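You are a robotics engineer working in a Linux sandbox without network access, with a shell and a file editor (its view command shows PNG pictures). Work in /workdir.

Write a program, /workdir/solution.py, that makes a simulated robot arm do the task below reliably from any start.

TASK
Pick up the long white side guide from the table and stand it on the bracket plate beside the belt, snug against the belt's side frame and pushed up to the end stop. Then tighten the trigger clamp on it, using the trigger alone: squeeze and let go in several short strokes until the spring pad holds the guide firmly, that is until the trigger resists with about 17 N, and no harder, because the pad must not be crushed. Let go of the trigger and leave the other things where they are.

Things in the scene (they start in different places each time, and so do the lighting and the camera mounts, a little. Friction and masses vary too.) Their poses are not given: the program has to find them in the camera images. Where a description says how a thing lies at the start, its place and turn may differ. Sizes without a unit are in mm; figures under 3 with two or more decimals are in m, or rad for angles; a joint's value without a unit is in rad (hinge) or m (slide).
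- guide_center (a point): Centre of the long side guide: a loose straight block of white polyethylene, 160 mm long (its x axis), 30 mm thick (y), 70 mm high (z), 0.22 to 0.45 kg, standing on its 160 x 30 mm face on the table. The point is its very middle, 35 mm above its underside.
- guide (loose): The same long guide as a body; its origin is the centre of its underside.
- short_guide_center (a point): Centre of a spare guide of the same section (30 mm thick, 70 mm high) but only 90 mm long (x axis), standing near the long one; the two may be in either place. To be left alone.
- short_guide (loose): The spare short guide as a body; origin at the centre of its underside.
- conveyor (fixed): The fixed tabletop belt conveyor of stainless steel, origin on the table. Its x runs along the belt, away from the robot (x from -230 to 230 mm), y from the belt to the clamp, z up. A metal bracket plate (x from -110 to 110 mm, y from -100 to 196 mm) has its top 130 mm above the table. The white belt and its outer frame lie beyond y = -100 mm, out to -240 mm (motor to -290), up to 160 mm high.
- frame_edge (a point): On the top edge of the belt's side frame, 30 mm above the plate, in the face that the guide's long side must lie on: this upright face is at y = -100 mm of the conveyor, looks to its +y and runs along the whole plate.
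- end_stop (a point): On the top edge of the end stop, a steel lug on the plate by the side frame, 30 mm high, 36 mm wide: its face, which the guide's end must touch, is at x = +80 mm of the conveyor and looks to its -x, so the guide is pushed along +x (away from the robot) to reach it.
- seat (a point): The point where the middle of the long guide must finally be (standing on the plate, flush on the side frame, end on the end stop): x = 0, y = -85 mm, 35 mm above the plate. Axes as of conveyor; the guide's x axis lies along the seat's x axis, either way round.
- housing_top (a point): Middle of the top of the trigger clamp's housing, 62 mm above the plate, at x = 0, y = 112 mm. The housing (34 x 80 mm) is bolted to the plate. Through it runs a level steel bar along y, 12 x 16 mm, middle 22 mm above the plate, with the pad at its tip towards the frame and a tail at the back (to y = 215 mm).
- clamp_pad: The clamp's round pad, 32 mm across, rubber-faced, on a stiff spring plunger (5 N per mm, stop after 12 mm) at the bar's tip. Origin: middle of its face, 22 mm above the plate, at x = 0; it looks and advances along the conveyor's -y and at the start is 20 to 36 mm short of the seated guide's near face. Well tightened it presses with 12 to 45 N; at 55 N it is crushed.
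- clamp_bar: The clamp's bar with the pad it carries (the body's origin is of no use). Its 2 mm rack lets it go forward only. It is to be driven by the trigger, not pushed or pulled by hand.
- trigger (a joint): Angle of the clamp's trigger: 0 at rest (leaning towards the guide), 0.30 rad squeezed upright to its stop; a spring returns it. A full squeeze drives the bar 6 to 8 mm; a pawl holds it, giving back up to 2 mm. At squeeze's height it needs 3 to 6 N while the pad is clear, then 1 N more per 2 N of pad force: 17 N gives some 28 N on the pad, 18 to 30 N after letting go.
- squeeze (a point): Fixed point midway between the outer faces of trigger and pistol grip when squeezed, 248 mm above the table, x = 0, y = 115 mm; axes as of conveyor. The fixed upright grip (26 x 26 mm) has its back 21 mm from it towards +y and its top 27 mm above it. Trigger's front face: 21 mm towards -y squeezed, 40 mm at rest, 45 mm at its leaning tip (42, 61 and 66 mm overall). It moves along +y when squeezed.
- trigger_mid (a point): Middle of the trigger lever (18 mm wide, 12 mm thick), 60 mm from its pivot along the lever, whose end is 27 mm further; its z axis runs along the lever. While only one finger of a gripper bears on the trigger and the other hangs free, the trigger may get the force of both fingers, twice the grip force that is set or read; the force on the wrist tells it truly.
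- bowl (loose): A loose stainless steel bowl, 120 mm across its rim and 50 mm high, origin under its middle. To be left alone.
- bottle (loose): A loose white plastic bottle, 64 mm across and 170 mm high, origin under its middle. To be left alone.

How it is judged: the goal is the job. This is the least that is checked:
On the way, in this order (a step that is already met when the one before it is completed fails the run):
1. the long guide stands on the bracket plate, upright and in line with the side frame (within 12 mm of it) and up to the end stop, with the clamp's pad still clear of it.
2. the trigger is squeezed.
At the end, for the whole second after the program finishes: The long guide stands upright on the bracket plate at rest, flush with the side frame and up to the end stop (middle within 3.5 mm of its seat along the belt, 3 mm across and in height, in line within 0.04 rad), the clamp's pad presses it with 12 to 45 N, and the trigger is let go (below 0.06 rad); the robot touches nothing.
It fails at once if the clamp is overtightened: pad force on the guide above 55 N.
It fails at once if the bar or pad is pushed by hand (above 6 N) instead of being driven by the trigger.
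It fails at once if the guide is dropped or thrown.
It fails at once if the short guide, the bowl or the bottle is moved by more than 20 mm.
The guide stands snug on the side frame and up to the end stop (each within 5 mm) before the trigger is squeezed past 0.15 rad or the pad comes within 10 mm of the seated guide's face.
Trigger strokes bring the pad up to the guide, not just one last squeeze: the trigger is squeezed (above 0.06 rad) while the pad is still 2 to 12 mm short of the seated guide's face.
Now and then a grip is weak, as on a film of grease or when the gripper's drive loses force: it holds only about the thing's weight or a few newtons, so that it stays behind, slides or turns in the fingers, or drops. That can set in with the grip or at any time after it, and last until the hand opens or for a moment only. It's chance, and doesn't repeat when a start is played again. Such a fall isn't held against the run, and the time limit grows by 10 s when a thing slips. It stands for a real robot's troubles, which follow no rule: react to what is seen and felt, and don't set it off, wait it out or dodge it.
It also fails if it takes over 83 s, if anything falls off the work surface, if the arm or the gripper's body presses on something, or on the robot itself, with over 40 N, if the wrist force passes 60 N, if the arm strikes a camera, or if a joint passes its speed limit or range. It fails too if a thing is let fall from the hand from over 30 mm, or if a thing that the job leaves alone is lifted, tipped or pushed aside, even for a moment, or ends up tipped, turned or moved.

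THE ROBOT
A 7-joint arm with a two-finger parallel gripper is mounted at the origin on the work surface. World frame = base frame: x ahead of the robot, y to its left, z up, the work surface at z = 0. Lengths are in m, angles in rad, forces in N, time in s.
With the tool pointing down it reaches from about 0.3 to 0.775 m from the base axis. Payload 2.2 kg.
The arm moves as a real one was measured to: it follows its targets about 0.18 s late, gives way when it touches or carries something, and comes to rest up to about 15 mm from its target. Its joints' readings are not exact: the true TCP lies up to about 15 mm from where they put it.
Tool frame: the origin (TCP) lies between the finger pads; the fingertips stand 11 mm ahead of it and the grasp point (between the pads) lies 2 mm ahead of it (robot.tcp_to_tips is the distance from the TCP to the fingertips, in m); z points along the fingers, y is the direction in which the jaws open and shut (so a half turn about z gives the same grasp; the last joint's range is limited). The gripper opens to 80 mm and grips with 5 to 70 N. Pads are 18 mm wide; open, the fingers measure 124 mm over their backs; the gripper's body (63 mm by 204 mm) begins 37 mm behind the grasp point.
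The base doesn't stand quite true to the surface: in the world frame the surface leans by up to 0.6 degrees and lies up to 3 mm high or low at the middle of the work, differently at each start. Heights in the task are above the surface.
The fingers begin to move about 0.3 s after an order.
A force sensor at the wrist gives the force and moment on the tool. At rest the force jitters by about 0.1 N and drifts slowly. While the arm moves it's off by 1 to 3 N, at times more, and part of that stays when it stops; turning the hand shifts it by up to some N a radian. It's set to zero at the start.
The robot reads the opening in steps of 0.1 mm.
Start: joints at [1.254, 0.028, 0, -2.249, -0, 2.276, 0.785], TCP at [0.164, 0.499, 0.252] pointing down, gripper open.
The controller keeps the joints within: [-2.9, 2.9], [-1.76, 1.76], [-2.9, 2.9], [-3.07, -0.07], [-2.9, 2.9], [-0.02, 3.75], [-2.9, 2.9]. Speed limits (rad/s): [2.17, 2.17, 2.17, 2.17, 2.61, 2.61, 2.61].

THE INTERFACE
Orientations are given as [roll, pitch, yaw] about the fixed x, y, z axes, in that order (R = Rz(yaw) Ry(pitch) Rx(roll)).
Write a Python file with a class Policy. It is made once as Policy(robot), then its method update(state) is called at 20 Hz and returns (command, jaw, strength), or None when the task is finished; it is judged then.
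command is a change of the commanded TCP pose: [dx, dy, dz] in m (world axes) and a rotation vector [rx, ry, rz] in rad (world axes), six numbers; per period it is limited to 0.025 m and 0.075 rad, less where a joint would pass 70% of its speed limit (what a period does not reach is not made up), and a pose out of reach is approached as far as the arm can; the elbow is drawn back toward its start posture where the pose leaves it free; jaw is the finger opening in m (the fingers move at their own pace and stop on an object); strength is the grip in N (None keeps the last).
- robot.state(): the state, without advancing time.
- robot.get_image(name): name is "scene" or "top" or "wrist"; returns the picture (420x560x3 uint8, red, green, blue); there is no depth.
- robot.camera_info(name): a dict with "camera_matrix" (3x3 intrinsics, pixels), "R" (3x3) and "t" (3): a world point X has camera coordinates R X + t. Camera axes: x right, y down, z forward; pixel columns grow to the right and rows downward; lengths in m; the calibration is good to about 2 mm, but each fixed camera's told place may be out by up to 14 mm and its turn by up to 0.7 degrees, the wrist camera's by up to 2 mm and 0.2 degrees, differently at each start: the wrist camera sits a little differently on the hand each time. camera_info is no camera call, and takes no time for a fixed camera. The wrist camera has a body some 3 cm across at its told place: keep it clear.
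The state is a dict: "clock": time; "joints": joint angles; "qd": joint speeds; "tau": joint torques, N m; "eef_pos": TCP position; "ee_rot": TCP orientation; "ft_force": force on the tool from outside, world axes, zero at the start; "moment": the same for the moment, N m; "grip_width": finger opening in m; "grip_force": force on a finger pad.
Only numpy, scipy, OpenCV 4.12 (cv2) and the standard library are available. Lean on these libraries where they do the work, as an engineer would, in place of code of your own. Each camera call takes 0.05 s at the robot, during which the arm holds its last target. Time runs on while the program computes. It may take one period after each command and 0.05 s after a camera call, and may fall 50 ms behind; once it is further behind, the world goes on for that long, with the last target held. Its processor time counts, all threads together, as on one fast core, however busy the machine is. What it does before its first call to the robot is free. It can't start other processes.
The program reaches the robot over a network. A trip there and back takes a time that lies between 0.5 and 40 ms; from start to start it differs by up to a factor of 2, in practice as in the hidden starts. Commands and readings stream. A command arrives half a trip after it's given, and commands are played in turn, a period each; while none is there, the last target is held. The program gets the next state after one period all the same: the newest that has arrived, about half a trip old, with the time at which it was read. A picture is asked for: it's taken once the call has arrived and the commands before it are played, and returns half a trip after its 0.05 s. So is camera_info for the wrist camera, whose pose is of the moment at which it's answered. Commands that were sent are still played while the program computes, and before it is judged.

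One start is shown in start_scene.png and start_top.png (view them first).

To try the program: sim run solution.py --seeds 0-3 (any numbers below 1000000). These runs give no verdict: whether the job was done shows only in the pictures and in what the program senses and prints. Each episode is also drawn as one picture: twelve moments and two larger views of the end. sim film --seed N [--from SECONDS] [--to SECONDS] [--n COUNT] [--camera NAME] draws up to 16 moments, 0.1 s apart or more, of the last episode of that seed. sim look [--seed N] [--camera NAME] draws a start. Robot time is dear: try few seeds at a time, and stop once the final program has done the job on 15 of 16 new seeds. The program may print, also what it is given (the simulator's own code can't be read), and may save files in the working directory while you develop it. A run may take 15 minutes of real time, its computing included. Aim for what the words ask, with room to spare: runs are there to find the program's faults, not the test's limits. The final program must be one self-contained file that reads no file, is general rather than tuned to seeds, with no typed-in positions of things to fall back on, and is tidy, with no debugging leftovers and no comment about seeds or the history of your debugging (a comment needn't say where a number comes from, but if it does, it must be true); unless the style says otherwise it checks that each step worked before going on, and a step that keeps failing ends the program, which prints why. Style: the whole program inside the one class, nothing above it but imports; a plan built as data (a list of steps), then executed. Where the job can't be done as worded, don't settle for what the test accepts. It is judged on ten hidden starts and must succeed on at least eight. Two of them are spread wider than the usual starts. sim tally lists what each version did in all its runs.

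View /workdir/start_scene.png

View /workdir/start_top.png

```bash
cd /workdir; ls -la; sim --help; sim run --help; sim look --help; sim film --help; nproc; python3 -V
```

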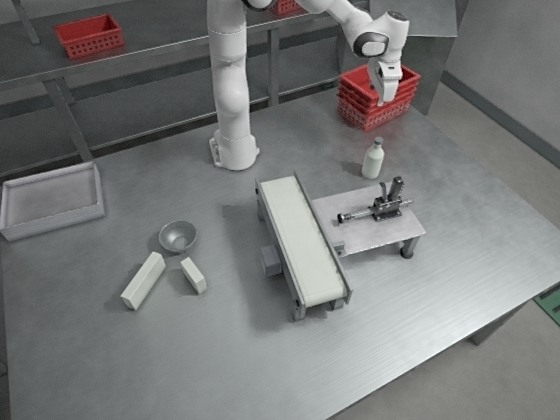

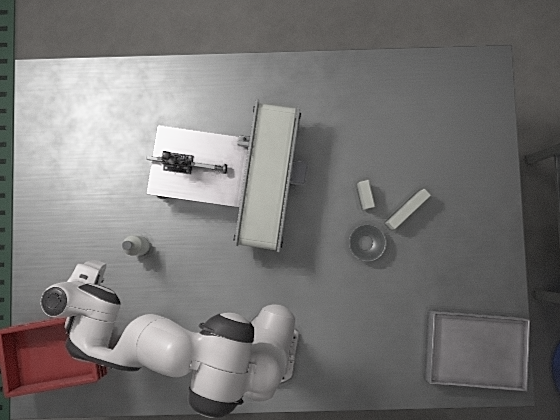

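```text
total 608
drwxr-xr-x  3 agent agent   4096 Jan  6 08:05 .
drwxr-xr-x 23 root  root    4096 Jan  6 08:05 ..
drwxr-xr-x  2 agent agent   4096 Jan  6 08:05 pics
-rw-r--r--  1 agent agent 293422 Jan  1  1970 start_scene.png
-rw-r--r--  1 agent agent 313568 Jan  1  1970 start_top.png
usage: sim [-h] {run,look,film,tally} ...

positional arguments:
  {run,look,film,tally}

options:
  -h, --help            show this help message and exit
usage: sim run [-h] [--seeds SEEDS] [--film] program

positional arguments:
  program

options:
  -h, --help     show this help message and exit
  --seeds SEEDS
  --film
usage: sim look [-h] [--seed SEED] [--camera CAMERA]

options:
  -h, --help       show this help message and exit
  --seed SEED
  --camera CAMERA
usage: sim film [-h] [--seed SEED] [--from START] [--to STOP] [--n N]
                [--camera CAMERA]

options:
  -h, --help       show this help message and exit
  --seed SEED
  --from START
  --to STOP
  --n N
  --camera CAMERA
4
Python 3.13.15
```

```bash
cd /workdir; for s in 1 2 3 4 5 6 7 8 9; do sim look --seed $s --camera top; done; sim look --seed 1 --camera wrist; sim look --seed 1; ls -la pics; python3 -c "import cv2,scipy,numpy;print(cv2.__version__,scipy.__version__,numpy.__version__)"; pip list 2>/dev/null
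```

```text
picture: /workdir/pics/look_1.png
picture: /workdir/pics/look_2.png
picture: /workdir/pics/look_3.png
picture: /workdir/pics/look_4.png
picture: /workdir/pics/look_5.png
picture: /workdir/pics/look_6.png
picture: /workdir/pics/look_7.png
picture: /workdir/pics/look_8.png
picture: /workdir/pics/look_9.png
picture: /workdir/pics/look_10.png
picture: /workdir/pics/look_11.png
total 3352
drwxr-xr-x 2 agent agent   4096 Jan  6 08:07 .
drwxr-xr-x 3 agent agent   4096 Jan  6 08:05 ..
-rw-r--r-- 1 agent agent 315222 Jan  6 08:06 look_1.png
-rw-r--r-- 1 agent agent 277624 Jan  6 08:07 look_10.png
-rw-r--r-- 1 agent agent 301640 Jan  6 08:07 look_11.png
-rw-r--r-- 1 agent agent 316601 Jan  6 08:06 look_2.png
-rw-r--r-- 1 agent agent 313319 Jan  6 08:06 look_3.png
-rw-r--r-- 1 agent agent 315362 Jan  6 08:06 look_4.png
-rw-r--r-- 1 agent agent 319953 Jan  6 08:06 look_5.png
-rw-r--r-- 1 agent agent 309975 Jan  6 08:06 look_6.png
-rw-r--r-- 1 agent agent 314971 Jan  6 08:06 look_7.png
-rw-r--r-- 1 agent agent 311344 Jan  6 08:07 look_8.png
-rw-r--r-- 1 agent agent 308834 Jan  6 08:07 look_9.png
4.12.0 1.16.1 2.3.5
```

```bash
cd /workdir; python3 -c "
import cv2,numpy as np
im=[cv2.imread(f'pics/look_{i}.png') for i in range(1,12)];print([i.shape for i in im])
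cv2.imwrite('m.png',np.vstack([np.hstack(im[i*3:i*3+3]) for i in range(3)]))
cv2.imwrite('m2.png',np.hstack(im[9:]))"
```

View /workdir/m.png

View /workdir/m2.png

```text
[(420, 560, 3), (420, 560, 3), (420, 560, 3), (420, 560, 3), (420, 560, 3), (420, 560, 3), (420, 560, 3), (420, 560, 3), (420, 560, 3), (420, 560, 3), (420, 560, 3)]
```

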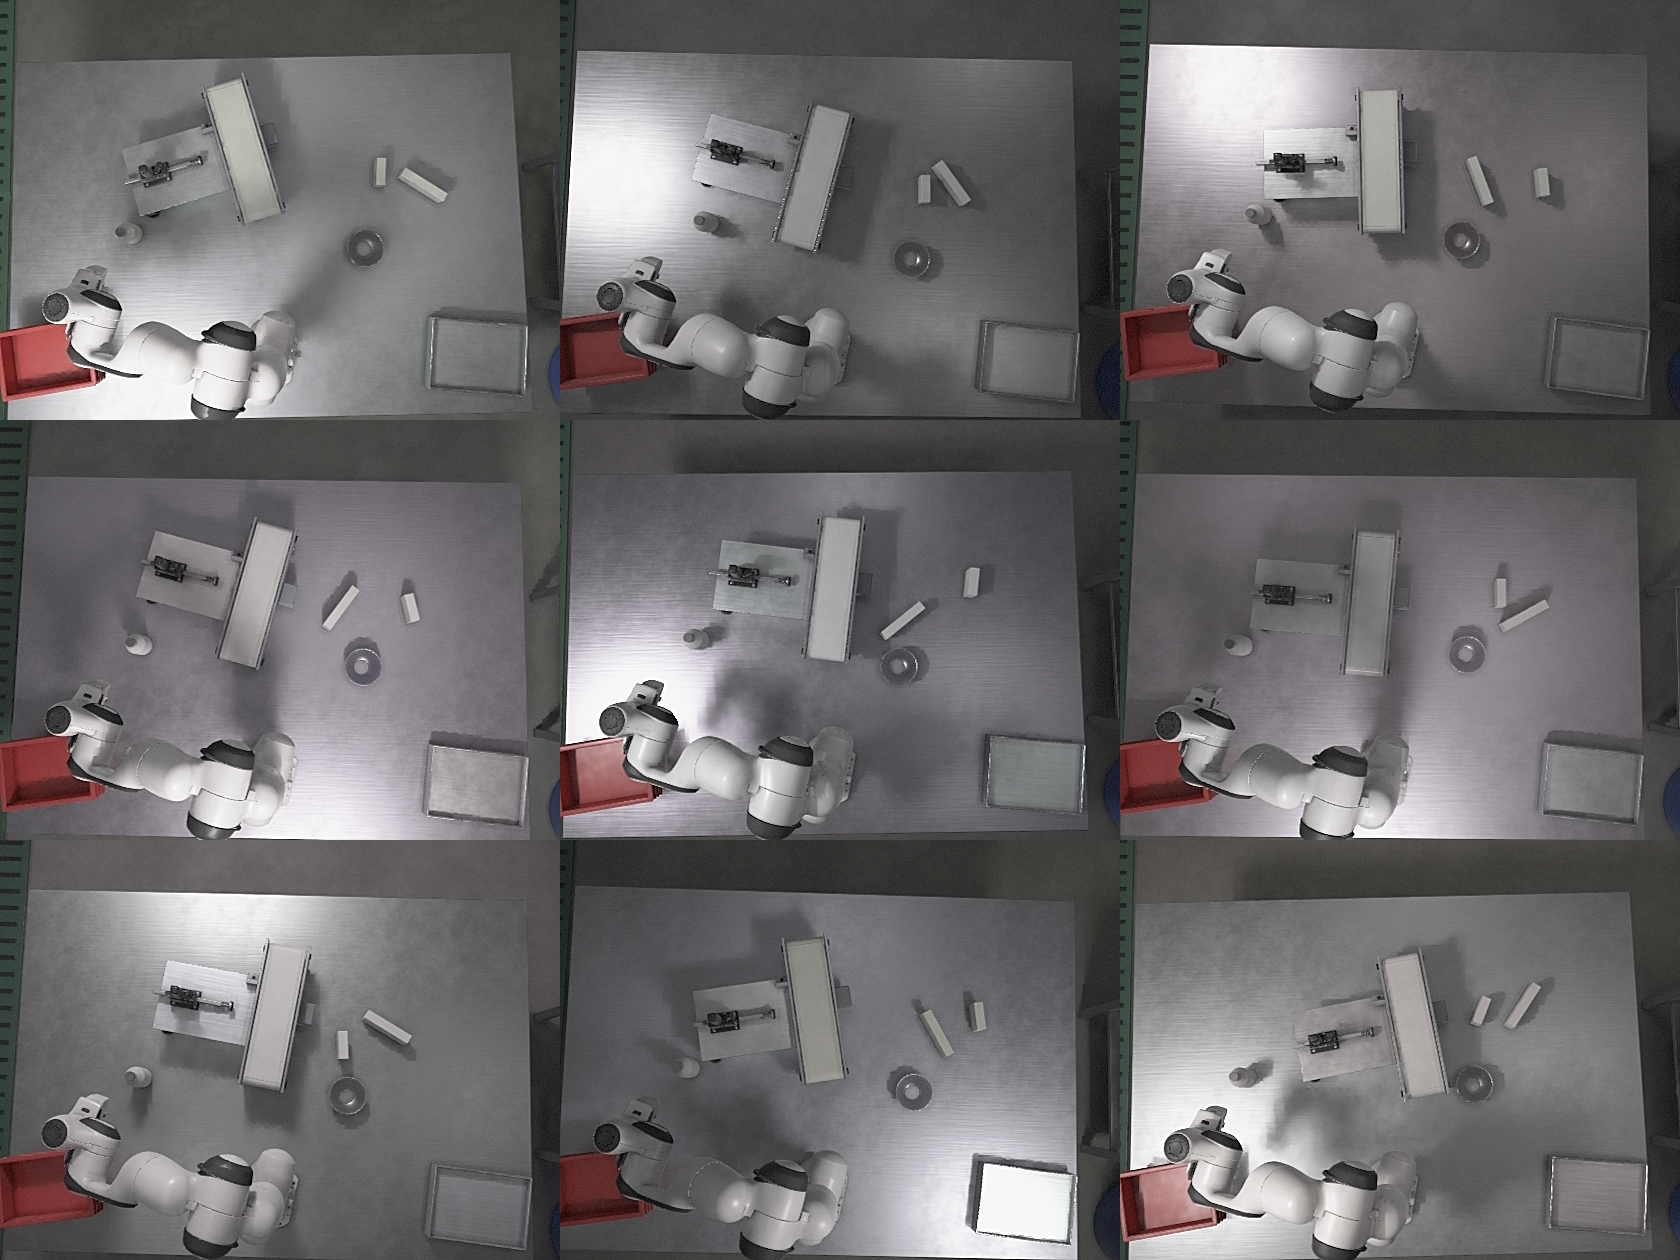

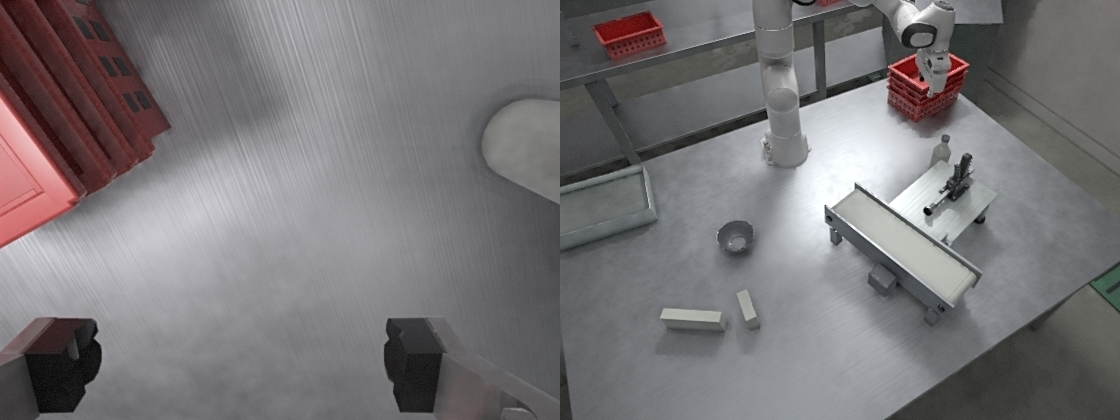

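```bash
cd /workdir; mkdir -p data; cat > probe1.py <<'E'
import numpy as np, cv2, pickle, time
from scipy.spatial.transform import Rotation as Ro
class Policy:
    def __init__(s,robot):
        s.r=robot; s.st=robot.state(); s.p=np.array(s.st['eef_pos']); s.R=Ro.from_euler('xyz',s.st['ee_rot'])
        s.log=[]; s.shots=[]; s.jaw=0.08; s.g=s.run(); print(s.st, robot.tcp_to_tips, [a for a in dir(robot) if a[0]!='_'])
    def shot(s,n):
        im=s.r.get_image(n); ci=s.r.camera_info(n); s.shots.append((n,im,ci,s.r.state()))
    def move(s,p,yaw,T,wait=0.8,pitch=0):
        p0=s.p.copy();R0=s.R;R1=Ro.from_euler('xyz',[np.pi,pitch,yaw]);rv=(R1*R0.inv()).as_rotvec();n=int(T*20)
        for i in range(1,n+1):
            u=i/n;u=u*u*(3-2*u);q=p0+(np.array(p)-p0)*u;R=Ro.from_rotvec(rv*u)*R0
            c=np.r_[q-s.p,(R*s.R.inv()).as_rotvec()];s.p=q;s.R=R;yield c
        for i in range(int(wait*20)): yield np.zeros(6)
    def run(s):
        for n in('top','scene','wrist'): s.shot(n)
        yield from s.move([0.3,0.4,0.42],0.8,1.2,0)
        yield from s.move([0.45,0.12,0.42],0,1.8); s.shot('wrist'); s.shot('top'); s.shot('scene')
        yield from s.move([0.47,0.2,0.34],0,1.0); s.shot('wrist')
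        yield from s.move([0.47,0.05,0.32],0,1.0); s.shot('wrist')
        yield from s.move([0.45,-0.35,0.25],0,2.0); s.shot('wrist')
        s.jaw=0.04
        yield from s.move([0.45,-0.35,0.25],0.8,1.0); s.shot('wrist')
        pickle.dump((s.log,s.shots),open('data/p1_%d.pkl'%(time.time()*1000),'wb'))
    def update(s,st):
        s.st=st; s.log.append((st,s.p.copy(),s.R.as_rotvec(),s.jaw))
        c=next(s.g,None)
        return None if c is None else (c,s.jaw,20)
E
time sim run probe1.py --seeds 1-3; ls data pics
```

```text
seed 1: ran (14.19 s)
  peaks (forces smoothed over 0.04 s; joint_speed as a share of its limit): {'wrist_N': 1.29, 'joint_speed': 0.44}
  printed:
    {'clock': 0.0, 'joints': array([ 1.25390093e+00,  3.27186899e-02,  1.01143857e-04, -2.24835557e+00,
            1.29248420e-06,  2.27632894e+00,  7.85398148e-01]), 'qd': array([-6.90576994e-04,  2.17019392e-05,  6.20701675e-04,  9.23288124e-04,
            8.53754629e-05,  1.04442188e-03,  5.61832484e-04]), 'tau': array([ -0.24404531, -30.02075334,  -0.17657595,  21.21167467,
             0.48009013,   2.39840326,   0.03184868]), 'eef_pos': array([0.16346741, 0.49862775, 0.24968163]), 'ee_rot': array([-3.14158837,  0.00474533,  1.25400006]), 'ft_force': array([0., 0., 0.]), 'moment': array([ 0.00217442, -0.00497498,  0.0014719 ]), 'grip_force': 0.0, 'grip_width': 0.080512} 0.011 ['IKError', 'camera_info', 'get_image', 'state', 'tcp_to_tips']
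seed 2: ran (14.19 s)
  peaks (forces smoothed over 0.04 s; joint_speed as a share of its limit): {'wrist_N': 1.31, 'joint_speed': 0.44}
  printed:
    {'clock': 0.0, 'joints': array([ 1.25390714e+00,  3.27162021e-02,  1.04072316e-04, -2.24835543e+00,
           -3.80171110e-06,  2.27632736e+00,  7.85401282e-01]), 'qd': array([ 4.26814383e-04, -4.26960102e-04,  3.90215210e-04, -9.57441579e-04,
            1.62819461e-04, -4.27213922e-05,  1.36269923e-04]), 'tau': array([-2.02479251e-02, -3.02520831e+01,  2.60831237e-02,  2.10915097e+01,
            4.68147966e-01,  2.37710163e+00,  2.25354353e-02]), 'eef_pos': array([0.16346332, 0.49862902, 0.24968286]), 'ee_rot': array([-3.14159215,  0.00474427,  1.25400937]), 'ft_force': array([0., 0., 0.]), 'moment': array([ 0.00054762,  0.00285697, -0.00155601]), 'grip_force': 0.0, 'grip_width': 0.080512} 0.011 ['IKError', 'camera_info', 'get_image', 'state', 'tcp_to_tips']
seed 3: ran (14.16 s)
  peaks (forces smoothed over 0.04 s; joint_speed as a share of its limit): {'wrist_N': 1.32, 'joint_speed': 0.44}
  printed:
    {'clock': 0.0, 'joints': array([ 1.25390254e+00,  3.27156658e-02,  9.93256761e-05, -2.24835560e+00,
            7.67641405e-06,  2.27632143e+00,  7.85402954e-01]), 'qd': array([ 5.94895442e-05,  3.04595402e-04, -1.11223520e-04, -3.88480362e-04,
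           -7.65227673e-05, -7.11761661e-04,  1.20025764e-05]), 'tau': array([  0.25414111, -30.21905114,   0.28638698,  21.09738406,
             0.46581956,   2.38422133,   0.03378003]), 'eef_pos': array([0.16346649, 0.49862665, 0.24968255]), 'ee_rot': array([-3.14158361,  0.00474983,  1.25399091]), 'ft_force': array([0., 0., 0.]), 'moment': array([-0.00144717, -0.00201183, -0.00307644]), 'grip_force': 0.0, 'grip_width': 0.080512} 0.011 ['IKError', 'camera_info', 'get_image', 'state', 'tcp_to_tips']
seed 1 drawn, picture: /workdir/pics/film_3_1.png
seed 2 drawn, picture: /workdir/pics/film_3_2.png
seed 3 drawn, picture: /workdir/pics/film_3_3.png
3 run
data:
p1_1799222904178.pkl
p1_1799222904481.pkl
p1_1799222904913.pkl

pics:
film_3_1.png
film_3_2.png
film_3_3.png
look_1.png
look_10.png
look_11.png
look_2.png
look_3.png
look_4.png
look_5.png
look_6.png
look_7.png
look_8.png
look_9.png

real	0m19.520s
user	0m0.033s
sys	0m0.008s
```

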